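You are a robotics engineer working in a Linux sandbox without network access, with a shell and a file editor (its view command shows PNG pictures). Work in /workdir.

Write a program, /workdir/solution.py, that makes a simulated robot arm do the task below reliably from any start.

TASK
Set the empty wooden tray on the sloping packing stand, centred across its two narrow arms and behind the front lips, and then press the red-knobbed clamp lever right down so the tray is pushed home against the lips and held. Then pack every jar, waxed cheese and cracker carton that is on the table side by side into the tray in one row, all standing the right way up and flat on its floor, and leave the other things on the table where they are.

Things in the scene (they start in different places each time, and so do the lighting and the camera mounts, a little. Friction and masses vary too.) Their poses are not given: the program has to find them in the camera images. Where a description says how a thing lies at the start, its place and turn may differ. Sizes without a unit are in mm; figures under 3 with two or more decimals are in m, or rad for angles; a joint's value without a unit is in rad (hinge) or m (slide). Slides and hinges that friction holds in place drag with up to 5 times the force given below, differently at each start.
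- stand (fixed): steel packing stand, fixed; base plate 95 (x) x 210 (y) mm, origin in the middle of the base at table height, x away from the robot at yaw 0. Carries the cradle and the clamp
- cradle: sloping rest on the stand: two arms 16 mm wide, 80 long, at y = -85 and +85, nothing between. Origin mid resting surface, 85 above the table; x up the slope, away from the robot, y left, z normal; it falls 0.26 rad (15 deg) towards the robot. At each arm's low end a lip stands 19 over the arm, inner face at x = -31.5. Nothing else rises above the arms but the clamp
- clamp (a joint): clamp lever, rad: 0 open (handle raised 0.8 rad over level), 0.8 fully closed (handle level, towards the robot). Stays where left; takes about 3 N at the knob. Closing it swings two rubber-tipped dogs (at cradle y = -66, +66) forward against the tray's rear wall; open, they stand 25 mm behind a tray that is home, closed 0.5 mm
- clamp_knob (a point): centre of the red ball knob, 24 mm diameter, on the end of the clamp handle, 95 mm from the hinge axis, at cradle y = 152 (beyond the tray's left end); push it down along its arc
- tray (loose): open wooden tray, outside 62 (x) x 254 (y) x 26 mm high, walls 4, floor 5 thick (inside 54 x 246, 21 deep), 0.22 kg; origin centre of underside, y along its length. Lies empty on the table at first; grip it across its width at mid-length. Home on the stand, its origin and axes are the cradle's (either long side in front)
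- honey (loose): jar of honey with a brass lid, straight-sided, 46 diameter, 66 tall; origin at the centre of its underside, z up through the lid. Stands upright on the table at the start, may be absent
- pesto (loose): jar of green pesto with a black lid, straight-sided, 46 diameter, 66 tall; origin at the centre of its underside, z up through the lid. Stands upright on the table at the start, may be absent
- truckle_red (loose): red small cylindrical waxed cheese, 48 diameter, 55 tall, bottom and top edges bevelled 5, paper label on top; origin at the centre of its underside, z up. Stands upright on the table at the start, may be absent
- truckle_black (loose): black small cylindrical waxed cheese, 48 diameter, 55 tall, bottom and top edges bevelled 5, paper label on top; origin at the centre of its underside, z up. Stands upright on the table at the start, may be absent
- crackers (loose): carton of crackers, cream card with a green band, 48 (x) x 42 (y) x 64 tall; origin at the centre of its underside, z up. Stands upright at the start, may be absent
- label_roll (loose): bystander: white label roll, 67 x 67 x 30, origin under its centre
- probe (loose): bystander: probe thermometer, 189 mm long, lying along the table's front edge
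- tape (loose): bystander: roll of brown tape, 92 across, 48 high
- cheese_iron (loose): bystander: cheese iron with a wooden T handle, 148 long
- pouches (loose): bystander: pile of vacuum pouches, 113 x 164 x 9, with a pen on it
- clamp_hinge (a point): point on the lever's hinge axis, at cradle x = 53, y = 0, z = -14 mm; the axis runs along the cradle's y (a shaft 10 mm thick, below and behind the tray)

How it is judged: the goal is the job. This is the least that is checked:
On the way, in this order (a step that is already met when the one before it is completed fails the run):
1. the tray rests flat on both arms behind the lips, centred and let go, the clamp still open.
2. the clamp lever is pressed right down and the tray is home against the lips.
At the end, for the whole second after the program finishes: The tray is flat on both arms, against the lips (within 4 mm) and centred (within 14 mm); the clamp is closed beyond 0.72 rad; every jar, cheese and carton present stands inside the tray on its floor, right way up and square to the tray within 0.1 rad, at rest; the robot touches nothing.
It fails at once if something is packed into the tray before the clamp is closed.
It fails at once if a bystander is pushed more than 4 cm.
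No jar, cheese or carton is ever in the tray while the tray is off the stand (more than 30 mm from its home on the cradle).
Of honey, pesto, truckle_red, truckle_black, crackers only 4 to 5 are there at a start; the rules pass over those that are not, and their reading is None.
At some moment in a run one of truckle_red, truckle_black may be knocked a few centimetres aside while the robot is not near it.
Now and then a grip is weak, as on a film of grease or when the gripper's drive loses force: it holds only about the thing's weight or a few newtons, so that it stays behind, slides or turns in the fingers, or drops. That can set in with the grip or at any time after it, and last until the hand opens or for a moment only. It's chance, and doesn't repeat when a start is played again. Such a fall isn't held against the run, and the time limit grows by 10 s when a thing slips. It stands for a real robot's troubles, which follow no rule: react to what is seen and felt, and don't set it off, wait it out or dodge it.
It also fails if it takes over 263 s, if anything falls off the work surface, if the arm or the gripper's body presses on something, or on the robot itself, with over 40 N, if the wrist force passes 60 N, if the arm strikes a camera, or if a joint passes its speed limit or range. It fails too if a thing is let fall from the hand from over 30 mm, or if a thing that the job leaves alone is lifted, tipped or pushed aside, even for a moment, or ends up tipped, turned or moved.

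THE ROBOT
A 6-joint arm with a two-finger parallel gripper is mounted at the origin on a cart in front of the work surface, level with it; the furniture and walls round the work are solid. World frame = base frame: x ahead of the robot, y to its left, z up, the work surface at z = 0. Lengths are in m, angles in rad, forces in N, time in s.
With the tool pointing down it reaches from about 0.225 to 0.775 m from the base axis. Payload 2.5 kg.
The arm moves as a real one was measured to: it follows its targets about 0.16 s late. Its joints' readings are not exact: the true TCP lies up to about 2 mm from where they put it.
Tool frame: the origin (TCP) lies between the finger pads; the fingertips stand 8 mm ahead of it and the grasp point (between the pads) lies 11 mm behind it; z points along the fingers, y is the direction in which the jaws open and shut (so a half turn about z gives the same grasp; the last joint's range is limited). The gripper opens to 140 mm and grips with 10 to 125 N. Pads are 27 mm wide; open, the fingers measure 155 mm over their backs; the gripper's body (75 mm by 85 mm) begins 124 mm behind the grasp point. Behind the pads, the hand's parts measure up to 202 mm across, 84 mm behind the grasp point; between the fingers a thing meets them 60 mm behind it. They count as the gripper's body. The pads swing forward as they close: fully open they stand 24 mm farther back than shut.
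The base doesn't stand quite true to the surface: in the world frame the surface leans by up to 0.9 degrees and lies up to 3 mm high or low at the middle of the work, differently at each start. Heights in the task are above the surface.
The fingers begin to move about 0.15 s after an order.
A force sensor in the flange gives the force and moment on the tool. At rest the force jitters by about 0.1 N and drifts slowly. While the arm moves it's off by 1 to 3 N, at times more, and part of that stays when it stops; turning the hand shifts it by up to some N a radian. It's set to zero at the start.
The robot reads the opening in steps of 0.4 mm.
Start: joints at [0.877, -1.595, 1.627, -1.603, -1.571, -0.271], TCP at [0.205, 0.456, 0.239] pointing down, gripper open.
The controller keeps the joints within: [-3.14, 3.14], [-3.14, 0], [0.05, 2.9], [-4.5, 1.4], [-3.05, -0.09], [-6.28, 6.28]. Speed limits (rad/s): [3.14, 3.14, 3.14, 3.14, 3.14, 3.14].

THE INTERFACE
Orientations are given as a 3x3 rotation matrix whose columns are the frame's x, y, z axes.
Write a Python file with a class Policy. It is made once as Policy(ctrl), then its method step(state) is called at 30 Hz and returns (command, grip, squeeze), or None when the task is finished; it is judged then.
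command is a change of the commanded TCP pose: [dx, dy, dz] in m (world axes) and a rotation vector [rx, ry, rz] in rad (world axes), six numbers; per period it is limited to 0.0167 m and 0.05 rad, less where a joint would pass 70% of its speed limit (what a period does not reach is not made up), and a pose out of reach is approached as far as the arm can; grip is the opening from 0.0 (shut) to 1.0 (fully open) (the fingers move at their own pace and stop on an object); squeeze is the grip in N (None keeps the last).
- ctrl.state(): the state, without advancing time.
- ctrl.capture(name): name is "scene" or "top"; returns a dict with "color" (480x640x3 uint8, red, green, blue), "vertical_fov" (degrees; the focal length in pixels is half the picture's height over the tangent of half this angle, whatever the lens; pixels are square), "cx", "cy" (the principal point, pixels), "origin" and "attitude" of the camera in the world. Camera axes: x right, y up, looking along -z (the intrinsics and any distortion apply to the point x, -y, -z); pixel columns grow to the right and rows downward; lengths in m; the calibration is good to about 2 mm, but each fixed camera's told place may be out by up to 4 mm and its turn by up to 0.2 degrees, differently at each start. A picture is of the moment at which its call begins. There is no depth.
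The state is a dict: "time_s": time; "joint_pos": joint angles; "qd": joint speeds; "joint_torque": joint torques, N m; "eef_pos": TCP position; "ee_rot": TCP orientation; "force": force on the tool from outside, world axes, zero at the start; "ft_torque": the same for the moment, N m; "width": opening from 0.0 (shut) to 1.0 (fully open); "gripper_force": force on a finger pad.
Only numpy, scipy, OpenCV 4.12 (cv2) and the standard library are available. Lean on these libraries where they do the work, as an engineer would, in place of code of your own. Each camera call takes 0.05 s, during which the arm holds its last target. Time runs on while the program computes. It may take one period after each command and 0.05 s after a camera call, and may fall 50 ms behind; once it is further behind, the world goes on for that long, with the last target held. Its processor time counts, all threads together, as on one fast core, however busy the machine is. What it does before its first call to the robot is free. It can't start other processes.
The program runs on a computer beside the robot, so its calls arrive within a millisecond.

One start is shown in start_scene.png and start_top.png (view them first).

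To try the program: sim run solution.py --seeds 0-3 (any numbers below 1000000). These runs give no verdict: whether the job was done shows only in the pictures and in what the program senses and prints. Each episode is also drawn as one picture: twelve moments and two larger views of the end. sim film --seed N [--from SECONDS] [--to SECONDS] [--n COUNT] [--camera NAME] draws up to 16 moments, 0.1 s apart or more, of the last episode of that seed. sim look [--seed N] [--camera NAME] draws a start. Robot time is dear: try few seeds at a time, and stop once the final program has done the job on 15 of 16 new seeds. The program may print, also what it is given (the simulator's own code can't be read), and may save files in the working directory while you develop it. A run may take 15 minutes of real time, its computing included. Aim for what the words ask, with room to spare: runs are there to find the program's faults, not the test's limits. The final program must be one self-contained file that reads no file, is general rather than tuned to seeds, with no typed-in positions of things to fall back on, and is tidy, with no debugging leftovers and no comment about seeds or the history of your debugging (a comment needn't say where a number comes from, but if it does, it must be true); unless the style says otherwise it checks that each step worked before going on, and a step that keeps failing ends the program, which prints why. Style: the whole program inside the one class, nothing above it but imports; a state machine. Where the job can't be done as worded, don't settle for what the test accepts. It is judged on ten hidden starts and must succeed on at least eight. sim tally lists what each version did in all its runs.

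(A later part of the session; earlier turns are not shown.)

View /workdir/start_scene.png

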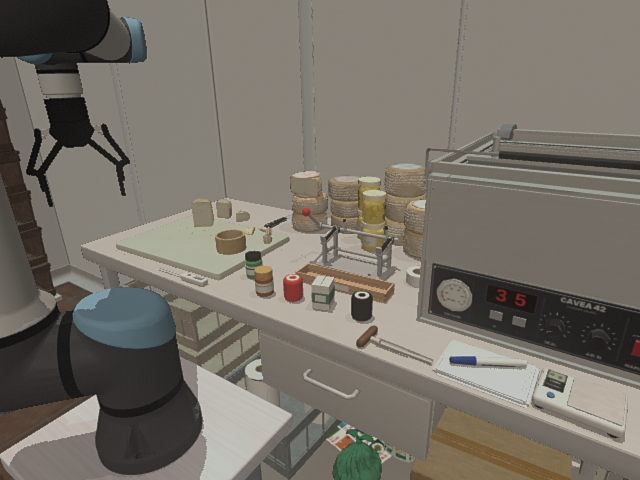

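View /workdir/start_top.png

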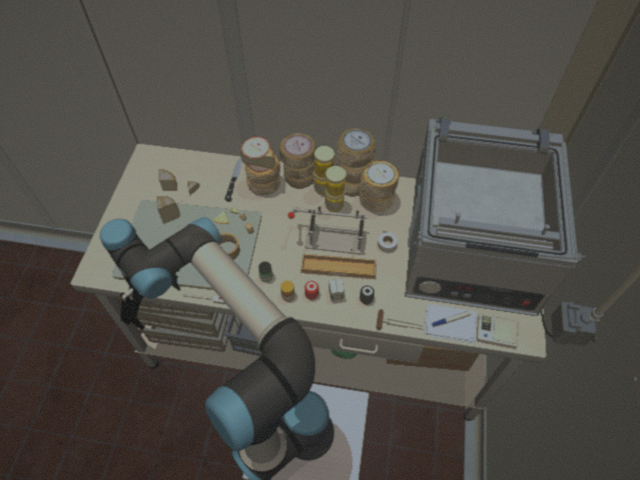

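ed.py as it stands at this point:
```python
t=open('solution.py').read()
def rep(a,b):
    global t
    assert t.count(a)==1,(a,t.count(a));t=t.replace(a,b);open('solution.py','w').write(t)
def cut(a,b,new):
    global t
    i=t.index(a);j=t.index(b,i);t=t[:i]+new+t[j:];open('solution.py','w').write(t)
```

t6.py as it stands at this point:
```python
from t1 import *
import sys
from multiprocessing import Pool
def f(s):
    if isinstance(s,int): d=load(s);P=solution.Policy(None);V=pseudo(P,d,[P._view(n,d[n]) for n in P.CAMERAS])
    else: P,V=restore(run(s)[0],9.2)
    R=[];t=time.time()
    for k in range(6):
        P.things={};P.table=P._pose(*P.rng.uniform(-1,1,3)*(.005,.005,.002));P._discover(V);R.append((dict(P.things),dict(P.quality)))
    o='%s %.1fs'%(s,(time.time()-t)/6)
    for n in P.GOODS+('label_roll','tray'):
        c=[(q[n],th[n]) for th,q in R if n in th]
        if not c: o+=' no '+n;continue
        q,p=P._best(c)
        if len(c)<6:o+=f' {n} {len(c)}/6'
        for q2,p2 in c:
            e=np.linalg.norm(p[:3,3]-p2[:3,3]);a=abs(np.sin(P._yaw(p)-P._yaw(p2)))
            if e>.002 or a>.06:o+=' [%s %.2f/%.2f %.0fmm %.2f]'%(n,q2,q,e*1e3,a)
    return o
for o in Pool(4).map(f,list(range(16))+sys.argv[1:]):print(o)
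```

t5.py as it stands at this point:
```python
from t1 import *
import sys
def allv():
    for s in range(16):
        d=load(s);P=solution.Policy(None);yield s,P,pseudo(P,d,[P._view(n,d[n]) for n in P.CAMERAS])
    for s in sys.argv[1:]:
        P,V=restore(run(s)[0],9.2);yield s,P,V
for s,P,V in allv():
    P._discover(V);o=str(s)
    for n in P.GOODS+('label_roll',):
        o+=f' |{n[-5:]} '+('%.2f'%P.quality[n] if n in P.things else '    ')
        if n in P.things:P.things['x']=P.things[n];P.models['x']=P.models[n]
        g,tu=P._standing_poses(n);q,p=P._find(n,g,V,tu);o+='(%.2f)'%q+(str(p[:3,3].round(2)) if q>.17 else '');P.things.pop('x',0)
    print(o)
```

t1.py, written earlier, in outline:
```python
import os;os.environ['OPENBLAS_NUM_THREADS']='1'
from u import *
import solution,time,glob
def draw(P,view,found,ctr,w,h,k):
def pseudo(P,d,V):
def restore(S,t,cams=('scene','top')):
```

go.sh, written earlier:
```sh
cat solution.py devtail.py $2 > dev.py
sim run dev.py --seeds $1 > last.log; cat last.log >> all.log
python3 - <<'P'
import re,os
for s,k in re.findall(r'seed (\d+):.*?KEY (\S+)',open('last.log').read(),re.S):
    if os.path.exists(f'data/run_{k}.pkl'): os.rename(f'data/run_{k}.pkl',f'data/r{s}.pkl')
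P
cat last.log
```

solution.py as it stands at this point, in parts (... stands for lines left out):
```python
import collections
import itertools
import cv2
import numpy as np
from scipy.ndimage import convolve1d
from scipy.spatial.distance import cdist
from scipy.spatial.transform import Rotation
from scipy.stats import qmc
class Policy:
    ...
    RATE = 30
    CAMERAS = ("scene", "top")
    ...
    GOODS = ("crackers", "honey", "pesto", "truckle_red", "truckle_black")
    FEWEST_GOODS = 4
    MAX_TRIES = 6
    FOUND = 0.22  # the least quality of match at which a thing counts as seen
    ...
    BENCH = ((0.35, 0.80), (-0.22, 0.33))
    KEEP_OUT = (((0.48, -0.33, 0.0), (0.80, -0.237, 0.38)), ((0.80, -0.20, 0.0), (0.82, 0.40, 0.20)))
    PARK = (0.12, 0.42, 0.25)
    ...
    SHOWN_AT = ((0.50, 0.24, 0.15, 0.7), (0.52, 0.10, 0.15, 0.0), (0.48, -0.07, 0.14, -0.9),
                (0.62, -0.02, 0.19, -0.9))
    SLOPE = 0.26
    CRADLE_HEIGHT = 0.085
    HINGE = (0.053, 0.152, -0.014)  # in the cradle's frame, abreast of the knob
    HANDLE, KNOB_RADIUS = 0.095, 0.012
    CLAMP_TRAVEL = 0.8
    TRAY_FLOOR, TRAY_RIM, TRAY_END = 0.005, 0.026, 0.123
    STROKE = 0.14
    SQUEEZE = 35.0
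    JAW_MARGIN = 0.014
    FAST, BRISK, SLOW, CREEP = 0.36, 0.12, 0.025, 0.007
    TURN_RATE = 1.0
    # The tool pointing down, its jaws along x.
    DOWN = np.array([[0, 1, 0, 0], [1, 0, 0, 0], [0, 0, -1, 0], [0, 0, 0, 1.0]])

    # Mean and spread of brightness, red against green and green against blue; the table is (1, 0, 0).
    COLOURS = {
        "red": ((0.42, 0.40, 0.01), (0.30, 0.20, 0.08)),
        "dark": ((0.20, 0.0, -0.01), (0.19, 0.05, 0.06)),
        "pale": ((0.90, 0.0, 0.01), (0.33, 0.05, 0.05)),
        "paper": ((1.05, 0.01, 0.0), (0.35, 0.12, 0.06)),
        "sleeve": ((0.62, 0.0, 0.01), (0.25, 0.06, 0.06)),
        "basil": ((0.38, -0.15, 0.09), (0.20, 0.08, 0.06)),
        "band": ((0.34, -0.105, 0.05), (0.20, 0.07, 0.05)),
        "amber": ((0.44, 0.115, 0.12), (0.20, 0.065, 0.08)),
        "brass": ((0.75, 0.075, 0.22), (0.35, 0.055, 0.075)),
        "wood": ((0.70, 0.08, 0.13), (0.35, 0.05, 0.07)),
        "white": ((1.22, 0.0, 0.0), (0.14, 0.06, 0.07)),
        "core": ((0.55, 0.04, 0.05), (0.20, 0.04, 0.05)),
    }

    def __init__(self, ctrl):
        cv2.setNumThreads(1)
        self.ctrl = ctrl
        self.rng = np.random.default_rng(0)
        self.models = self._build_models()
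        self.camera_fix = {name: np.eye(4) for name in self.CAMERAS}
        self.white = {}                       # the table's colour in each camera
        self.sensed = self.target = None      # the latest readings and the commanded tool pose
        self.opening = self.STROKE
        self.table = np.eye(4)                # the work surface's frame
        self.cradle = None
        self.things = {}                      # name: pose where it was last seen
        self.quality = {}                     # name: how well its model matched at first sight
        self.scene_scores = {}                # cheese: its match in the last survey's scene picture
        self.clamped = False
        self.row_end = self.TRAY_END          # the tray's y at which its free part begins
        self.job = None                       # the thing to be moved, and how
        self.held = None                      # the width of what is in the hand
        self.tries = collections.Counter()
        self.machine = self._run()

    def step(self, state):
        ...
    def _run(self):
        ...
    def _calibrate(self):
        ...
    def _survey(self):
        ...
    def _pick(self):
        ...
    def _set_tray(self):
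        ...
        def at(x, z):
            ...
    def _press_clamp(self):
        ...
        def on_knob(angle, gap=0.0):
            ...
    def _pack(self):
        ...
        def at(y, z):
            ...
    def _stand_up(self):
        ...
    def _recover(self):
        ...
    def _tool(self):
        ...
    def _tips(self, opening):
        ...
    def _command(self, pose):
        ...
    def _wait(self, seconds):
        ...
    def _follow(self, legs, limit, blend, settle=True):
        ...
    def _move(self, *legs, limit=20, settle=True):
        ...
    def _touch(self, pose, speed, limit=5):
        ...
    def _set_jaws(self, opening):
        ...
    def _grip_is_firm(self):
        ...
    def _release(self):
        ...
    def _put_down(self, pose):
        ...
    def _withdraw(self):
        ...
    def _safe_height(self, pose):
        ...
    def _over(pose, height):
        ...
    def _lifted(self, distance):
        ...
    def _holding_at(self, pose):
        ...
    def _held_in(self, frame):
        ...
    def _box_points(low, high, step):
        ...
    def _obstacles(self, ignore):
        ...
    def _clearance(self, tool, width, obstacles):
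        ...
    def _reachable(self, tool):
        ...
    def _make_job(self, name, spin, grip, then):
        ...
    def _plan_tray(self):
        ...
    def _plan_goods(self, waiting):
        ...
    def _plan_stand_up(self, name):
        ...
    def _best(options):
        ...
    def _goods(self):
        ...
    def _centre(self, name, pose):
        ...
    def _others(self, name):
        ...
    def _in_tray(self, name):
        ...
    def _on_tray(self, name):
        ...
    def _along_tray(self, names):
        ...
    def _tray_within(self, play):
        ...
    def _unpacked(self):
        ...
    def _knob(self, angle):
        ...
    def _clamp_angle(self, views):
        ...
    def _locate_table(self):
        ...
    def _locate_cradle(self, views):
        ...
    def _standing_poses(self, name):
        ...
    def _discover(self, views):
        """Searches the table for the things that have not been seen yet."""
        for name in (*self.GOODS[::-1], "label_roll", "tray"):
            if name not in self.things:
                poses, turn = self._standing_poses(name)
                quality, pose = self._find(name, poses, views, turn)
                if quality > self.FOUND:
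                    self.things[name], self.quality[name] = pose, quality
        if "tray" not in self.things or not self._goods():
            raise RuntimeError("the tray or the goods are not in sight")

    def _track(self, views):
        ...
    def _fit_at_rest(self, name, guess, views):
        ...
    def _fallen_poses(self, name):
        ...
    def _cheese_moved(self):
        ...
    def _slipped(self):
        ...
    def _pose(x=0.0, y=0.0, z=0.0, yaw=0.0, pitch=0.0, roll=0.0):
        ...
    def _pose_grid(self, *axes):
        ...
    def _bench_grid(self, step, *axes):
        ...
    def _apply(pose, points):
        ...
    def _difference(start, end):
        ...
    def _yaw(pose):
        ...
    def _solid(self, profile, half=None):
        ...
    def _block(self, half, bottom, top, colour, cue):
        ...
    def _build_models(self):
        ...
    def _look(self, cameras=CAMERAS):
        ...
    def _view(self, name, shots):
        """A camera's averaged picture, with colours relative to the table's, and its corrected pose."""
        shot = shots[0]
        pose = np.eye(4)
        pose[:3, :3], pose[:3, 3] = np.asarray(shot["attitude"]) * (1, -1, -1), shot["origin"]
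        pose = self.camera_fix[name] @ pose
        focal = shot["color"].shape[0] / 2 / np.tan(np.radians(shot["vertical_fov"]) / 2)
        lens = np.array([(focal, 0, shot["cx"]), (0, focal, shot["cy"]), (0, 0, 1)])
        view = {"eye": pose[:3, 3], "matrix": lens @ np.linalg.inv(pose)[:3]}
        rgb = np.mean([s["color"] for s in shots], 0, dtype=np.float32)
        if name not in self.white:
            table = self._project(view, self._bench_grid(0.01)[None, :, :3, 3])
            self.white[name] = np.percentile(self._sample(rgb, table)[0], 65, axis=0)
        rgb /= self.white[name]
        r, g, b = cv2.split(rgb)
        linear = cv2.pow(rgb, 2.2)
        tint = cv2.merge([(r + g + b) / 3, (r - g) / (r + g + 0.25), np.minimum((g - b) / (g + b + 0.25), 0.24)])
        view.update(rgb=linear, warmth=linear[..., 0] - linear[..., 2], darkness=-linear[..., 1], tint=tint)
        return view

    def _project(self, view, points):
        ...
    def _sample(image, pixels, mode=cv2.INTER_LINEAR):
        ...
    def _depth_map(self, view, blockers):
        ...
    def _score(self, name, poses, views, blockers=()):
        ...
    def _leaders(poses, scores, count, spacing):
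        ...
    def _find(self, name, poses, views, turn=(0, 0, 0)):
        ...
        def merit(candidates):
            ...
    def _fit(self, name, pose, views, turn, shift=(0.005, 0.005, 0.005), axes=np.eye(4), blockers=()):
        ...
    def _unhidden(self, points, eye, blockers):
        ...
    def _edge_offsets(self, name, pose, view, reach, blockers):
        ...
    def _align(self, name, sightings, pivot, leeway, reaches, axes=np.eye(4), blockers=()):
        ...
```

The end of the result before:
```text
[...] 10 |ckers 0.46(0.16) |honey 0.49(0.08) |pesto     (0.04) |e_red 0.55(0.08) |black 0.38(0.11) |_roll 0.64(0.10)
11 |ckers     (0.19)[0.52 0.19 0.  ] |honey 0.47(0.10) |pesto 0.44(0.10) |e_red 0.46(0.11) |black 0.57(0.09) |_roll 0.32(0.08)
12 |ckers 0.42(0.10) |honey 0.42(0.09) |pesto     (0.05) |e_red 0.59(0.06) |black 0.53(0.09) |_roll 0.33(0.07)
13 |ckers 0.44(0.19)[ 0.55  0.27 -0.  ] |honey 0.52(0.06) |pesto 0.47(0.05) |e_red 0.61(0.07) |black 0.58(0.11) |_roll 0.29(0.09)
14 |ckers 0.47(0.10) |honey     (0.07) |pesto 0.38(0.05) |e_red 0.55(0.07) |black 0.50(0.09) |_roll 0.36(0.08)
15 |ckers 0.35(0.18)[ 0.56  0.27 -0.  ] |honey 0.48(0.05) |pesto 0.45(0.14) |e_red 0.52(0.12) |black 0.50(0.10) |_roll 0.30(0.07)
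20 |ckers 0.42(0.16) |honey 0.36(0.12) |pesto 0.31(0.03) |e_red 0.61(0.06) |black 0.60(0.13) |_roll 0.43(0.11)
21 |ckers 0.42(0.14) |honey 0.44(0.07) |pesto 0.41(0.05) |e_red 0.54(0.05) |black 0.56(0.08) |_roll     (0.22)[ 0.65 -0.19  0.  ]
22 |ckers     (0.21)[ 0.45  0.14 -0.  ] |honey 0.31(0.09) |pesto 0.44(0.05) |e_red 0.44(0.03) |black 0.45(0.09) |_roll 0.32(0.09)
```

```bash
cd /workdir; python3 - <<'E'
from ed import *
cut("        tint = cv2.merge(","        view.update(",'''        backdrop = cv2.medianBlur(cv2.convertScaleAbs(rgb[2::4, 2::4], alpha=200), 21)
        backdrop = cv2.resize(backdrop.astype(np.float32) / 200, rgb.shape[1::-1])
        plain = np.exp(np.square(rgb - backdrop) @ np.full(3, -200, np.float32))
        tint = cv2.merge([(r + g + b) / 3, (r - g) / (r + g + 0.25), np.minimum((g - b) / (g + b + 0.25), 0.24), plain])
''')
cut("    # Mean and spread of","    def __init__",'''    # Mean and spread of brightness, red against green, green against blue and likeness to the
    # surroundings; the bare table is (1, 0, 0, 1).
    COLOURS = {
        "red": ((0.42, 0.40, 0.01, 0), (0.30, 0.20, 0.08, 2)),
        "dark": ((0.20, 0.0, -0.01, 0), (0.19, 0.05, 0.06, 9)),
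        "pale": ((0.90, 0.0, 0.0, 0), (0.40, 0.07, 0.08, 0.7)),
        "paper": ((1.05, 0.01, 0.0, 0), (0.35, 0.12, 0.08, 1)),
        "sleeve": ((0.62, 0.0, 0.01, 0), (0.25, 0.06, 0.06, 1)),
        "basil": ((0.38, -0.15, 0.09, 0), (0.20, 0.08, 0.06, 2)),
        "band": ((0.34, -0.105, 0.05, 0), (0.20, 0.07, 0.05, 2)),
        "amber": ((0.44, 0.115, 0.12, 0), (0.20, 0.065, 0.08, 2)),
        "brass": ((0.75, 0.075, 0.22, 0), (0.35, 0.055, 0.075, 2)),
        "wood": ((0.70, 0.08, 0.13, 0), (0.35, 0.05, 0.07, 2)),
        "white": ((1.20, 0.0, -0.01, 0), (0.18, 0.06, 0.09, 0.7)),
        "core": ((0.55, 0.04, 0.04, 0), (0.20, 0.04, 0.06, 2)),
    }

''')
E
python3 t6.py 4 9 20 21 22; python3 t5.py 20 21 22
```

```text
multiprocessing.pool.RemoteTraceback: 
"""
Traceback (most recent call last):
  File "/workdir/t6.py", line 5, in f
    if isinstance(s,int): d=load(s);P=solution.Policy(None);V=pseudo(P,d,[P._view(n,d[n]) for n in P.CAMERAS])
                                                              ~~~~~~^^^^^^^^^^^^^^^^^^^^^^^^^^^^^^^^^^^^^^^^^^
  File "/workdir/t1.py", line 20, in pseudo
    q=P._fit('knob',p,[v],(0,0,0),(.002,)*3)[1];P.camera_fix[n]=P._pose(*(p[:3,3]-q[:3,3]))
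      ~~~~~~^^^^^^^^^^^^^^^^^^^^^^^^^^^^^^^^
  File "/workdir/solution.py", line 924, in _fit
    return self._score(name, pose[None], views, blockers)[0] * support, pose
           ~~~~~~~~~~~^^^^^^^^^^^^^^^^^^^^^^^^^^^^^^^^^^^
  File "/workdir/solution.py", line 877, in _score
    likeness = np.exp(np.square(error) @ np.full(3, -0.5, np.float32))
                      ~~~~~~~~~~~~~~~~~^~~~~~~~~~~~~~~~~~~~~~~~~~~~~~
ValueError: matmul: Input operand 1 has a mismatch in its core dimension 0, with gufunc signature (n?,k),(k,m?)->(n?,m?) (size 3 is different from 4)
"""

The above exception was the direct cause of the following exception:

Traceback (most recent call last):
  File "/workdir/t6.py", line 20, in <module>
    for o in Pool(4).map(f,list(range(16))+sys.argv[1:]):print(o)
             ~~~~~~~~~~~^^^^^^^^^^^^^^^^^^^^^^^^^^^^^^^^
ValueError: matmul: Input operand 1 has a mismatch in its core dimension 0, with gufunc signature (n?,k),(k,m?)->(n?,m?) (size 3 is different from 4)
Traceback (most recent call last):
  File "/workdir/t5.py", line 8, in <module>
    for s,P,V in allv():
                 ~~~~^^
  File "/workdir/t5.py", line 5, in allv
    d=load(s);P=solution.Policy(None);yield s,P,pseudo(P,d,[P._view(n,d[n]) for n in P.CAMERAS])
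                                                ~~~~~~^^^^^^^^^^^^^^^^^^^^^^^^^^^^^^^^^^^^^^^^^^
  File "/workdir/t1.py", line 20, in pseudo
    q=P._fit('knob',p,[v],(0,0,0),(.002,)*3)[1];P.camera_fix[n]=P._pose(*(p[:3,3]-q[:3,3]))
      ~~~~~~^^^^^^^^^^^^^^^^^^^^^^^^^^^^^^^^
  File "/workdir/solution.py", line 924, in _fit
    return self._score(name, pose[None], views, blockers)[0] * support, pose
           ~~~~~~~~~~~^^^^^^^^^^^^^^^^^^^^^^^^^^^^^^^^^^^
  File "/workdir/solution.py", line 877, in _score
    likeness = np.exp(np.square(error) @ np.full(3, -0.5, np.float32))
                      ~~~~~~~~~~~~~~~~~^~~~~~~~~~~~~~~~~~~~~~~~~~~~~~
ValueError: matmul: Input operand 1 has a mismatch in its core dimension 0, with gufunc signature (n?,k),(k,m?)->(n?,m?) (size 3 is different from 4)
```

```bash
cd /workdir; sed -i 's/np.full(3, -0.5, np.float32)/np.full(4, -0.5, np.float32)/' solution.py; python3 t6.py 4 9 20 21 22; python3 t5.py 20 21 22
```

```text
0 3.9s
1 3.6s
2 3.9s no pesto
3 4.0s
4 4.2s [truckle_red 0.42/0.49 5mm 0.00]
5 3.8s
6 3.9s no pesto
7 3.6s
8 4.1s [crackers 0.42/0.43 3mm 0.04] no honey
9 4.0s
10 3.9s no pesto
11 3.9s no crackers
12 4.1s no pesto
13 4.1s
14 4.0s no honey
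15 4.1s
4 4.0s
9 3.9s
20 4.1s
21 4.0s
22 3.9s
0 |ckers 0.49(0.09) |honey 0.45(0.08) |pesto 0.43(0.05) |e_red 0.54(0.04) |black 0.56(0.10) |_roll 0.44(0.12)
1 |ckers 0.44(0.09) |honey 0.35(0.09) |pesto 0.47(0.05) |e_red 0.61(0.06) |black 0.58(0.09) |_roll 0.37(0.12)
2 |ckers 0.40(0.11) |honey 0.45(0.08) |pesto     (0.06) |e_red 0.61(0.08) |black 0.59(0.10) |_roll 0.60(0.12)
3 |ckers 0.48(0.12) |honey 0.48(0.07) |pesto 0.29(0.04) |e_red 0.62(0.09) |black 0.59(0.11) |_roll 0.46(0.11)
4 |ckers 0.40(0.11) |honey 0.43(0.07) |pesto 0.42(0.05) |e_red 0.49(0.07) |black 0.45(0.09) |_roll 0.34(0.08)
5 |ckers 0.39(0.10) |honey 0.31(0.09) |pesto 0.40(0.05) |e_red 0.53(0.04) |black 0.54(0.10) |_roll 0.32(0.10)
6 |ckers 0.51(0.10) |honey 0.49(0.07) |pesto     (0.04) |e_red 0.56(0.06) |black 0.52(0.09) |_roll 0.35(0.07)
7 |ckers 0.46(0.23)[0.46 0.05 0.01] |honey 0.48(0.09) |pesto 0.34(0.09) |e_red 0.52(0.09) |black 0.57(0.12) |_roll 0.39(0.10)
8 |ckers 0.43(0.21)[ 0.7  -0.15 -0.01] |honey     (0.08) |pesto 0.41(0.04) |e_red 0.54(0.06) |black 0.53(0.11) |_roll 0.46(0.09)
9 |ckers 0.40(0.08) |honey 0.40(0.06) |pesto 0.43(0.06) |e_red 0.55(0.09) |black 0.54(0.12) |_roll 0.33(0.10)
10 |ckers 0.46(0.10) |honey 0.49(0.08) |pesto     (0.04) |e_red 0.55(0.07) |black 0.37(0.11) |_roll 0.68(0.11)
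11 |ckers     (0.15) |honey 0.46(0.10) |pesto 0.44(0.12) |e_red 0.46(0.08) |black 0.57(0.11) |_roll 0.32(0.10)
12 |ckers 0.44(0.10) |honey 0.42(0.09) |pesto     (0.05) |e_red 0.59(0.06) |black 0.53(0.09) |_roll 0.38(0.09)
13 |ckers 0.46(0.14) |honey 0.52(0.07) |pesto 0.47(0.05) |e_red 0.61(0.05) |black 0.57(0.11) |_roll 0.31(0.10)
14 |ckers 0.45(0.09) |honey     (0.09) |pesto 0.38(0.05) |e_red 0.55(0.07) |black 0.50(0.09) |_roll 0.39(0.09)
15 |ckers 0.40(0.19)[ 0.55  0.27 -0.  ] |honey 0.48(0.06) |pesto 0.45(0.16) |e_red 0.54(0.09) |black 0.52(0.10) |_roll 0.38(0.08)
20 |ckers 0.41(0.14) |honey 0.36(0.12) |pesto 0.31(0.04) |e_red 0.61(0.05) |black 0.59(0.13) |_roll 0.46(0.13)
21 |ckers 0.46(0.13) |honey 0.44(0.07) |pesto 0.41(0.04) |e_red 0.54(0.08) |black 0.56(0.09) |_roll 0.26(0.09)
22 |ckers 0.45(0.13) |honey 0.31(0.08) |pesto 0.43(0.05) |e_red 0.47(0.05) |black 0.47(0.09) |_roll 0.40(0.09)
```

```bash
cd /workdir; python3 - <<'E'
from ed import *
rep('''        """Searches the table for the things that have not been seen yet."""
        for name in (*self.GOODS[::-1], "label_roll", "tray"):''','''        """Searches the table for the things that have not been seen yet, the most distinct first."""
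        for name in ("truckle_red", "truckle_black", "pesto", "honey", "label_roll", "crackers", "tray"):''')
E
cat > inj.py <<'E'

Dev=Policy
class Policy(Dev):
    plan=None;t0=0;prev='';until=0
    def step(s,st):
        r=super().step(st)
        if r is None:return r
        if s.plan is None:
            import os
            for k in range(99):
                try: os.mkdir('/workdir/data/inj%d'%k);break
                except FileExistsError: pass
            s.plan=[{'tray':1.0,'honey':.45,'truckle_red':1.1},{'crackers':1.0,'pesto':1.0},{'honey':2.2,'truckle_red':2.1,'crackers':2.4},{'tray':1.7,'pesto':.6,'truckle_black':.7}][k%4];print(s.plan)
        t=st['time_s']
        if s.cur!=s.prev:s.prev=s.cur;s.t0=t
        if s.cur in('pack','set_tray') and s.held and t-s.t0>s.plan.get(s.job['name'],99):
            del s.plan[s.job['name']];s.until=t+.25;s.w=s.held+.008;s.say('INJECT',st['eef_pos']*1e3)
        return (r[0],s.w/.14,r[2]) if t<s.until else r
E
time bash go.sh 23-26 inj.py | grep -v "    hand  \|  put "
```

```text
seed 23: ran (176.94 s, 3.49 s of it while the program computed)
  peaks (forces smoothed over 0.04 s; joint_speed as a share of its limit): {'wrist_N': 21.59, 'joint_speed': 0.55}
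  printed:
    KEY -0.25480
    {'tray': 1.0, 'honey': 0.45, 'truckle_red': 1.1}
      .9.7 tray [-125.8   23.8  -56.2] r[-0.5 26.  -3.5] free [-125.6   24.   -56.4] r[-0.1 25.2 -3.3] clamp 0.120
      .9.7 pick tray set_tray [550.3  64.1   2.1] yaw -0.11 w 0.062 clr 0.017
      .18.1 INJECT [560.7  61.1 142.1]
    18.6 s, set_tray: tray dropped out of the fingers
      .22.0 tray [-169.5   11.4  -44.5] r[ 0.6 26.   4.3] free [-169.7   11.1  -44. ] r[ 0.5 26.6  4.2] clamp 0.120
      .22.0 pick tray set_tray [504.3  55.1   1.9] yaw -0.03 w 0.062 clr 0.006
      .36.8 cradle touch [ 0.6 -0.  -1.4] r[ 0. -0.  0.] [655.5  32.5  88.5]
      .39.9 tray [ 0.9 -0.6  0. ] r[ 0.   0.  -0.1] free [ 0.9 -0.5 -0. ] r[ 0.1  0.7 -0. ] clamp 0.120
      .51.4 tray [ 0.8 -0.7  0. ] r[ 0.  0. -0.] free [ 0.8 -0.6 -0.1] r[0.1 0.5 0.1] clamp 0.785
      .51.4 pick crackers pack [431.7   0.9   1.6] yaw 0.80 w 0.048 clr 0.051
    62.8 s, pack: crackers does not go into the tray
      .71.2 tray [ 0.8 -0.6  0. ] r[ 0.  0. -0.] free [ 0.8 -0.6 -0.1] r[ 0.1  0.5 -0. ] clamp 0.785
      .71.2 pick crackers pack [431.8   1.    1.5] yaw 0.80 w 0.048 clr 0.051
    82.5 s, pack: crackers does not go into the tray
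      .91.0 tray [ 0.8 -0.6  0. ] r[ 0.  0. -0.] free [ 0.9 -0.5 -0.2] r[0.1 0.6 0.1] clamp 0.785
      .91.0 pick crackers pack [431.8   1.1   1.6] yaw 0.80 w 0.048 clr 0.051
    102.3 s, pack: crackers does not go into the tray
      .110.8 tray [ 0.8 -0.6  0. ] r[ 0.  0. -0.] free [ 0.8 -0.6 -0.1] r[ 0.   0.5 -0.1] clamp 0.785
      .110.8 pick crackers pack [431.8   1.3   1.6] yaw 0.79 w 0.048 clr 0.051
    122.1 s, pack: crackers does not go into the tray
      .130.5 tray [ 0.8 -0.7  0. ] r[ 0.  0. -0.] free [ 0.9 -0.5 -0.2] r[0.1 0.5 0.1] clamp 0.785
      .130.5 pick crackers pack [431.8   1.4   1.6] yaw 0.79 w 0.048 clr 0.051
    141.8 s, pack: crackers does not go into the tray
      .150.2 tray [ 0.8 -0.7  0. ] r[ 0.  0. -0.] free [ 0.9 -0.6 -0.1] r[0.1 0.5 0. ] clamp 0.785
      .150.2 pick crackers pack [431.9   1.4   1.6] yaw 0.79 w 0.048 clr 0.051
    161.6 s, pack: crackers does not go into the tray
      .170.0 tray [ 0.8 -0.7  0. ] r[ 0.  0. -0.] free [ 0.9 -0.4 -0.2] r[0.1 0.6 0. ] clamp 0.790
      .170.0 pick crackers pack [432.    1.7   1.5] yaw 0.79 w 0.048 clr 0.051
    Giving up: moving crackers keeps failing.
seed 24: ran (166.63 s, 10.92 s of it while the program computed)
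  peaks (forces smoothed over 0.04 s; joint_speed as a share of its limit): {'wrist_N': 20.67, 'joint_speed': 0.55}
  printed:
    KEY -0.25463
    {'crackers': 1.0, 'pesto': 1.0}
      .9.6 tray [-126.     6.7  -55.7] r[-0.6 26.  -4.4] free [-126.1    6.5  -55.5] r[-0.1 25.3 -4. ] clamp 0.020
      .9.6 pick tray set_tray [569.4  92.5   0.1] yaw -0.05 w 0.062 clr 0.053
      .25.6 cradle touch [ 0.7  0.  -0.7] r[ 0. -0. -0.] [676.8  84.3  86.8]
      .28.7 tray [ 1.4 -0.3 -0. ] r[ 0.  -0.  -0.5] free [ 2.1 -0.3 -0.6] r[ 0.8 -1.6  0.1] clamp 0.020
      .39.8 tray [ 0.6 -0.5 -0. ] r[ 0.  -0.  -0.2] free [ 1.4 -0.5 -0.7] r[ 0.9 -1.6  0.6] clamp 0.800
      .39.8 pick honey pack [452.8 187.8  -0.4] yaw -0.02 w 0.046 clr 0.116
      .54.4    in honey [-5.9 99.2 -0.1] tilt [ 0. -0.] q 0.41/0.41
      .54.4 pick pesto pack [442.1  19.8  -1.7] yaw -0.00 w 0.046 clr 0.098
      .60.9 INJECT [496.2  59.1 156. ]
    61.4 s, pack: pesto dropped out of the fingers
      .64.7 pick truckle_red pack [ 470.9 -167.3   -2.7] yaw -0.02 w 0.048 clr 0.026
      .81.1    in truckle_red [-4.7 50.5 -0. ] tilt [0. 0.] q 0.47/0.55
      .81.1 pick truckle_black pack [ 536.7 -105.7   -1.7] yaw 0.00 w 0.048 clr 0.065
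      .97.5    in truckle_black [-4.5  1.2 -0.1] tilt [0. 0.] q 0.40/0.54
      .97.5 pick pesto stand_up [537.8 178.1  23.6] yaw -0.50 w 0.046 clr 0.041
      .104.1    hand SLIP [ 0.  -2.8  0.7] r[-25.7   0.   -0. ] [ 0.1  0.  -1.5] rot 0.00 q 0.27 n4 w 44.4 F 36
    105.5 s, pick: pesto slipped as it was lifted
      .108.6 pick pesto stand_up [537.4 177.7  24. ] yaw -0.52 w 0.046 clr 0.042
      .115.3    hand SLIP [ 0.  -1.7  2.3] r[-25.5  -0.    0. ] [-0.2  0.  -1.2] rot -0.01 q 0.28 n4 w 44.4 F 36
    116.7 s, pick: pesto slipped as it was lifted
      .119.9 pick pesto stand_up [537.7 176.8  24.3] yaw 2.59 w 0.046 clr 0.043
      .126.4    hand SLIP [ 0.  -1.5  2.5] r[-25.9  -0.    0. ] [-0.4  0.  -0.8] rot -0.00 q 0.26 n4 w 44.4 F 36
    127.8 s, pick: pesto slipped as it was lifted
      .130.9 pick pesto stand_up [538.7 175.8  24.3] yaw -0.55 w 0.046 clr 0.043
      .137.6    hand SLIP [ 0.  -1.3  3. ] r[-26.4  -0.    0. ] [-0.1  0.  -0.8] rot 0.01 q 0.28 n4 w 44.4 F 36
    139.0 s, pick: pesto slipped as it was lifted
      .142.2 pick pesto stand_up [539.7 175.7  23.5] yaw -0.56 w 0.046 clr 0.042
      .160.0 pick pesto stand_up [440.  126.   22.1] yaw -0.02 w 0.046 clr 0.122
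    Giving up: moving pesto keeps failing.
seed 25: ran (163.26 s, 4.24 s of it while the program computed)
  peaks (forces smoothed over 0.04 s; joint_speed as a share of its limit): {'wrist_N': 59.45, 'joint_speed': 0.56}
  printed:
    KEY -0.25106
    {'honey': 2.2, 'truckle_red': 2.1, 'crackers': 2.4}
      .9.6 tray [-131.1  -15.5  -52.4] r[ 0.6 26.   4.3] free [-130.8  -15.2  -52.9] r[ 0.5 25.8  4.3] clamp 0.085
      .9.6 pick tray set_tray [561.4  43.4   0.1] yaw 0.01 w 0.062 clr 0.040
      .25.4 cradle touch [1.6 0.  0.1] r[-0. -0. -0.] [676.8  55.2  84.6]
      .28.5 tray [ 0.7 -0.5 -0.1] r[-0.  -0.  -0.4] free [ 1.2 -0.2 -0.5] r[ 0.  -0.5 -0.3] clamp 0.100
      .39.9 tray [-0.4 -0.5 -0.1] r[ 0.  -0.   0.3] free [ 0.1 -0.3 -0.6] r[ 0.1 -0.7  0.4] clamp 0.810
      .39.9 pick crackers pack [ 512.9 -138.    -0.2] yaw -0.60 w 0.048 clr 0.039
      .48.4 INJECT [658.4 147.2 161.8]
    49.0 s, pack: the hand met something on its way
      .56.1 tray [-0.4 -0.3 -0.1] r[-0.  -0.   0.3] free [-0.2 -0.  -0.8] r[ 0.  -0.8  0.8] clamp 0.810
      .56.1 pick crackers pack [ 494.9 -126.2   -0. ] yaw -0.59 w 0.048 clr 0.033
      .72.6    in crackers [ -2.  100.1  -0.2] tilt [ 0. -0.] q 0.35/0.35
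      .72.6 pick honey pack [475.2 -35.5   0.3] yaw -0.01 w 0.046 clr 0.093
      .80.5 INJECT [657.8 101.8 159.9]
    83.1 s, pack: honey does not go into the tray
      .89.6 pick honey pack [475.4 -36.    0.3] yaw -0.02 w 0.046 clr 0.093
      .104.9    in honey [-5.6 54.2 -0.1] tilt [-0. -0.] q 0.43/0.48
      .104.9 pick pesto pack [447.8 224.5   1.2] yaw 0.18 w 0.046 clr 0.012
      .119.6    in pesto [-6.2  7.1 -0.1] tilt [-0. -0.] q 0.41/0.36
      .119.6 pick truckle_red pack [472.8 141.1   0.9] yaw -0.01 w 0.048 clr 0.071
      .126.9 INJECT [654.8   5.6 161. ]
    127.5 s, pack: truckle_red dropped out of the fingers
      .130.9    in truckle_red [ -4.4 -49.1  -0.1] tilt [0. 0.] q 0.51/0.54
      .130.9 pick truckle_red pack [669.6   6.1  87.9] yaw -0.04 w 0.048 clr 0.005
      .146.8    in truckle_red [ -4.3 -40.8  -0.1] tilt [0. 0.] q 0.52/0.54
      .146.8 pick truckle_black pack [523.1 248.6   1. ] yaw 0.01 w 0.048 clr 0.047
      .161.6 tray [-0.4 -0.2 -0.1] r[-0.  -0.   0.3] free [ 1.3  0.4 -2.4] r[-0.8 -0.7 -0.6] clamp 0.810
      .161.6    in crackers [ -5.6 101.   -0.2] tilt [ 0. -0.] q 0.33/0.35
      .161.6    in honey [-6.4 53.6 -0.1] tilt [ 0. -0.] q 0.42/0.48
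      .161.6    in pesto [-7.1  5.5  0. ] tilt [ 0. -0.] q 0.31/0.36
      .161.6    in truckle_red [ -4.3 -40.7  -0.1] tilt [0. 0.] q 0.51/0.54
      .161.6    in truckle_black [ -4.3 -89.6  -0.1] tilt [0. 0.] q 0.42/0.41
    Done: the tray is clamped and holds crackers, honey, pesto, truckle_red, truckle_black
seed 26: stopped at 28.48 s: the force at the wrist passed 60 N (28.48 s, 2.88 s of it while the program computed)
  peaks (forces smoothed over 0.04 s; joint_speed as a share of its limit): {'wrist_N': 61.09, 'joint_speed': 0.49}
  printed:
    KEY -0.26129
    {'tray': 1.7, 'pesto': 0.6, 'truckle_black': 0.7}
      .9.5 tray [-126.6    4.6  -54.3] r[-0.5 26.  -3.6] free [-126.4    4.7  -54.6] r[-0.3 25.6 -3.5] clamp 0.025
      .9.5 pick tray set_tray [554.4 106.   -2.4] yaw 0.00 w 0.062 clr 0.015
      .18.7 INJECT [656.6 105.9 137.2]
    19.2 s, set_tray: tray dropped out of the fingers
      .22.6 tray [-4.2 -1.5 13.6] r[ 0.2 45.4 -0.8] free [-4.2 -1.6 13.6] r[ 0.2 45.4 -0.8] clamp 0.025
      .22.6 pick tray set_tray [655.6 104.1  94.6] yaw 0.03 w 0.062 clr 0.010
seed 23 drawn, picture: /workdir/pics/film_34_23.png
seed 24 drawn, picture: /workdir/pics/film_34_24.png
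seed 25 drawn, picture: /workdir/pics/film_34_25.png
seed 26 drawn, picture: /workdir/pics/film_34_26.png
4 run

real	11m2.901s
user	0m0.106s
sys	0m0.050s
```

```bash
cd /workdir; grep "    hand" last.log | sed -n '4,8p'; grep -A4 -B1 "INJECT" last.log | sed -n '20,60p'; python3 - <<'E'
from t1 import *
def show(s,a,b,k):
  S,L=run(s);print(s)
  for r in L[(L[:,0]>a)&(L[:,0]<b)][::k]: print('%.2f'%r[0],(r[1:7]*1e3).round(1),r[7:12].round(1))
show(23,59.8,63,4);show(25,48.3,49.4,2);show(26,27.6,29,2)
S,L=run(25);F=np.linalg.norm(L[:,7:10],axis=1);print(L[F>30,0].round(1))
T=[]
S,L=run(23);P,V=restore(S,51.3);P._track(V);T+=[draw(P,v,P.things,P.things['crackers'][:3,3]+(0,0,.03),60,60,8) for v in V]
P,V=restore(S,59.5,('scene',));p=P._tool()@P.job['in_hand'];T+=[draw(P,V[0],{'crackers':p,'tray':P.things['tray']},p[:3,3],60,60,8)]
S,L=run(26);P,V=restore(S,22.5);P._track(V);T+=[draw(P,V[0],P.things,P.things['tray'][:3,3],120,120,4)]
S,L=run(24)
for t in(108.5,160):
    P,V=restore(S,t);P._track(V);T+=[draw(P,v,P.things,P._centre('pesto',P.things['pesto']),60,60,8) for v in V];print(P.things['pesto'])
for t in(104.1,115.3,149,153):
    P,V=restore(S,t,('scene',));p=P._tool()@P.job['in_hand'];T+=[draw(P,V[0],{'pesto':p},P._centre('pesto',p),60,60,8)]
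save('g.png',np.vstack([np.hstack(T[i:i+4]) for i in(0,4,8)]))
E
```

View /workdir/g.png

```text
      .57.0    hand  [-0.   0.  -0.7] rot -0.01 q 0.41 n1 w 47.2 F 35
      .59.3    hand  [-1.4  0.  -0.3] rot -0.00 q 0.53 n1 w 47.2 F 35
      .76.8    hand  [-0.1  0.  -0.6] rot -0.01 q 0.41 n1 w 47.2 F 35
      .79.1    hand  [-1.5  0.  -0.3] rot -0.00 q 0.52 n1 w 47.2 F 35
      .96.5    hand  [-0.1  0.  -0.6] rot -0.00 q 0.43 n1 w 47.2 F 35
      .62.6    hand  [-0.6  0.  -0.3] rot 0.00 q 0.32 n1 w 47.2 F 35
--
      .80.2    hand  [-0.2  0.  -0.3] rot 0.01 q 0.46 n1 w 44.8 F 35
      .80.5 INJECT [657.8 101.8 159.9]
    83.1 s, pack: honey does not go into the tray
      .89.6 pick honey pack [475.4 -36.    0.3] yaw -0.02 w 0.046 clr 0.093
      .95.3    hand  [0.  0.  0.2] rot 0.00 q 0.43 n1 w 44.8 F 35
      .97.2    hand  [-0.4  0.  -0.4] rot 0.01 q 0.47 n1 w 44.8 F 35
--
      .126.7    hand  [-0.4 -0.   1. ] rot -0.02 q 0.67 n1 w 46.0 F 35
      .126.9 INJECT [654.8   5.6 161. ]
    127.5 s, pack: truckle_red dropped out of the fingers
      .130.9    in truckle_red [ -4.4 -49.1  -0.1] tilt [0. 0.] q 0.51/0.54
      .130.9 pick truckle_red pack [669.6   6.1  87.9] yaw -0.04 w 0.048 clr 0.005
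      .137.5    hand  [ 0.6 -0.   1.4] rot -0.01 q 0.62 n1 w 46.0 F 35
--
      .17.0    hand  [-0.2 -0.   0.5] rot 0.00 q 0.71 n1 w 60.5 F 37
      .18.7 INJECT [656.6 105.9 137.2]
      .18.8    hand  [-0.1 -0.   0.9] rot 0.00 q 0.51 n1 w 60.5 F 37
    19.2 s, set_tray: tray dropped out of the fingers
      .22.6 tray [-4.2 -1.5 13.6] r[ 0.2 45.4 -0.8] free [-4.2 -1.6 13.6] r[ 0.2 45.4 -0.8] clamp 0.025
      .22.6 pick tray set_tray [655.6 104.1  94.6] yaw 0.03 w 0.062 clr 0.010
23
59.82 [645.8 128.1 152.7 647.3 129.  148.2] [ 0.1  1.  -0.4 47.2 34.8]
59.95 [646.8 128.8 148.9 647.7 129.  146.6] [-1.2  1.5 -0.2 47.2 34.8]
60.08 [647.5 129.  147.2 648.6 128.9 143.5] [-0.9  1.1  0.7 47.2 34.8]
60.22 [648.2 128.9 144.4 649.4 128.8 140.3] [-0.6  1.2  0.5 47.2 34.8]
60.35 [648.8 128.9 143.6 648.4 128.9 143.7] [-10.    1.1  13.8  47.2  36.2]
60.48 [648.6 128.9 143.9 648.4 128.9 143.7] [-2.3  1.1  3.8 47.2 35.1]
60.62 [648.6 128.9 144.  648.5 128.9 144.2] [-0.6  1.1  2.4 47.2 35. ]
60.75 [648.4 128.9 144.1 648.9 128.9 147. ] [-0.8  1.2 -0.  47.2 34.7]
60.88 [648.7 128.9 146.  649.2 128.9 148.7] [-0.6  1.4 -0.2 47.2 34.7]
61.02 [649.  128.9 147.9 649.4 128.8 147.9] [-0.8  1.3  0.2 47.2 34.8]
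61.15 [649.3 128.9 147.9 650.3 128.8 144.8] [-0.5  1.5  0.1 47.2 34.8]
61.28 [649.9 128.8 145.7 651.1 128.7 141.7] [-0.3  1.  -0.3 47.2 34.8]
61.42 [650.8 128.9 144.  650.4 128.8 144.2] [-14.5   1.7  20.7  47.2  36.9]
61.55 [650.5 128.8 144.4 650.4 128.8 144.2] [-3.1  1.2  4.4 47.2 35.3]
61.68 [650.5 128.8 144.5 650.2 128.8 144.3] [-0.8  1.3  2.4 47.2 35. ]
61.82 [650.3 128.8 144.5 647.8 129.  145.9] [-0.1  1.4  0.4 47.2 34.8]
61.95 [648.5 128.9 145.3 645.5 129.1 147.6] [-0.3  1.4 -0.  47.2 34.7]
62.08 [646.3 129.1 146.9 645.4 129.2 147.3] [-0.8  1.2 -0.5 47.2 34.7]
62.22 [645.6 129.2 147.2 646.2 129.1 144.5] [-0.8  1.2 -0.4 47.2 34.7]
62.35 [646.  129.1 145.3 647.1 129.  141.4] [-0.2  1.4 -0.5 47.2 34.8]
62.48 [646.8 129.1 143.  646.5 129.  143.2] [-14.5   1.7  20.4  47.2  36.9]
62.62 [646.8 129.1 143.3 646.5 129.  143.2] [-4.5  0.8  6.6 47.2 35.4]
62.75 [646.7 129.  143.4 646.5 129.  143.2] [-1.2  1.1  2.9 47.2 35. ]
62.88 [646.7 129.  143.5 646.5 129.  146.4] [-0.9  1.2  1.1 47.2 34.9]
25
48.32 [658.4 147.1 161.9 659.3 147.7 159.1] [-0.4  0.4 -0.5 47.2 34.5]
48.38 [658.5 147.2 161.5 660.4 148.7 154.7] [-0.6  0.1 -0.5 47.2 34.5]
48.45 [659.1 147.6 159.9 661.8 149.8 149.8] [-0.8 -0.1 -0.3 47.2 34.5]
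48.52 [659.9 148.3 156.8 662.7 150.6 146.4] [-0.4 -0.3  0.2 49.5  0. ]
48.58 [660.9 149.1 152.9 663.1 150.9 145. ] [-0.5 -0.3  0.8 55.   0. ]
48.65 [661.9 149.9 149.5 663.1 151.  144.8] [-1.4 -0.2  8.3 55.   5.1]
48.72 [663.1 150.4 148.2 662.6 150.2 148.7] [-4.3 -1.  17.8 55.4 10. ]
48.78 [663.4 150.5 148.3 662.6 150.2 148.7] [-4.4 -0.7 19.3 53.4 31.3]
48.85 [663.4 150.3 149.1 662.6 150.2 148.7] [-0.   0.1  8.5 52.7 32.9]
48.92 [663.2 150.2 149.3 662.6 150.2 148.7] [ 1.   0.2  6.3 52.7 32.6]
48.98 [663.2 150.2 149.4 662.6 150.2 148.7] [ 1.6  0.3  5.1 52.7 32.5]
49.05 [663.1 150.2 149.4 662.6 150.2 149.4] [ 1.3  0.3  4.9 52.7 32.5]
49.12 [663.  150.2 149.4 662.6 150.2 151.8] [ 1.4  0.1  4.2 52.7 32.4]
49.18 [662.8 150.2 149.7 662.6 150.2 156.7] [ 0.5  0.4  1.3 52.7 32.4]
49.25 [662.4 150.2 150.9 662.6 150.2 163.2] [-0.  -0.1 -0.8 52.7 32.4]
49.32 [662.3 150.2 154.2 662.6 150.2 170.5] [-0.2 -0.2 -1.3 52.7 32.4]
49.38 [662.4 150.2 159.3 662.2 149.5 177.5] [ 0.  -0.3 -1.2 52.7 32.4]
26
27.61 [660.2 104.3 117.9 658.4 104.2 109. ] [ 0.4  0.4  0.3 75.8  0. ]
27.68 [659.5 104.3 114.6 657.9 104.2 106.4] [-0.4  0.6 -0.  75.8  0. ]
27.74 [658.9 104.2 111.4 657.6 104.2 104.8] [-0.2  0.1  0.1 75.8  0. ]
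27.81 [658.3 104.2 108.6 657.4 104.2 104.1] [-0.3  0.4 -0.2 75.8  0. ]
27.88 [657.9 104.2 106.5 657.4 104.2 104. ] [-0.1  0.3 -0.2 75.8  0. ]
27.94 [657.6 104.2 105.2 657.4 104.2 104. ] [-0.4  0.2 -0.4 75.8  0. ]
28.01 [657.5 104.2 104.5 657.4 104.2 104. ] [ 0.1  0.2 -0.  75.8  0. ]
28.07 [657.4 104.2 104.2 657.4 104.2 104. ] [-0.1 -0.   0.4 75.8  0. ]
28.14 [657.4 104.2 104.1 657.4 104.2 104. ] [-0.1 -0.   0.2 75.8  0. ]
28.21 [657.4 104.2 104.  657.4 104.2 104. ] [-0.1 -0.2  0.1 75.8  0. ]
28.27 [657.4 104.2 104.  657.4 104.2 104. ] [-0.2 -0.3  0.5 75.8  0. ]
28.34 [657.4 104.2 104.  657.4 104.2 104. ] [ 1.9  0.  -0.3 73.5  1.4]
28.41 [660.6 104.3 104.8 657.4 104.2 104. ] [42.1  4.5  0.6 58.6 20.2]
[ 51.8  51.8  51.8  51.9  81.   85.5  85.6  85.6  85.6 127.4 127.4 127.4 127.5 127.5 127.5 127.6 127.6]
[[ 0.024 -0.869  0.494  0.538]
 [ 0.004  0.494  0.869  0.178]
 [-1.    -0.019  0.016  0.024]
 [ 0.     0.     0.     1.   ]]
[[-0.074 -0.997  0.014  0.44 ]
 [ 0.006  0.014  1.     0.126]
 [-0.997  0.074  0.005  0.022]
 [ 0.     0.     0.     1.   ]]
```

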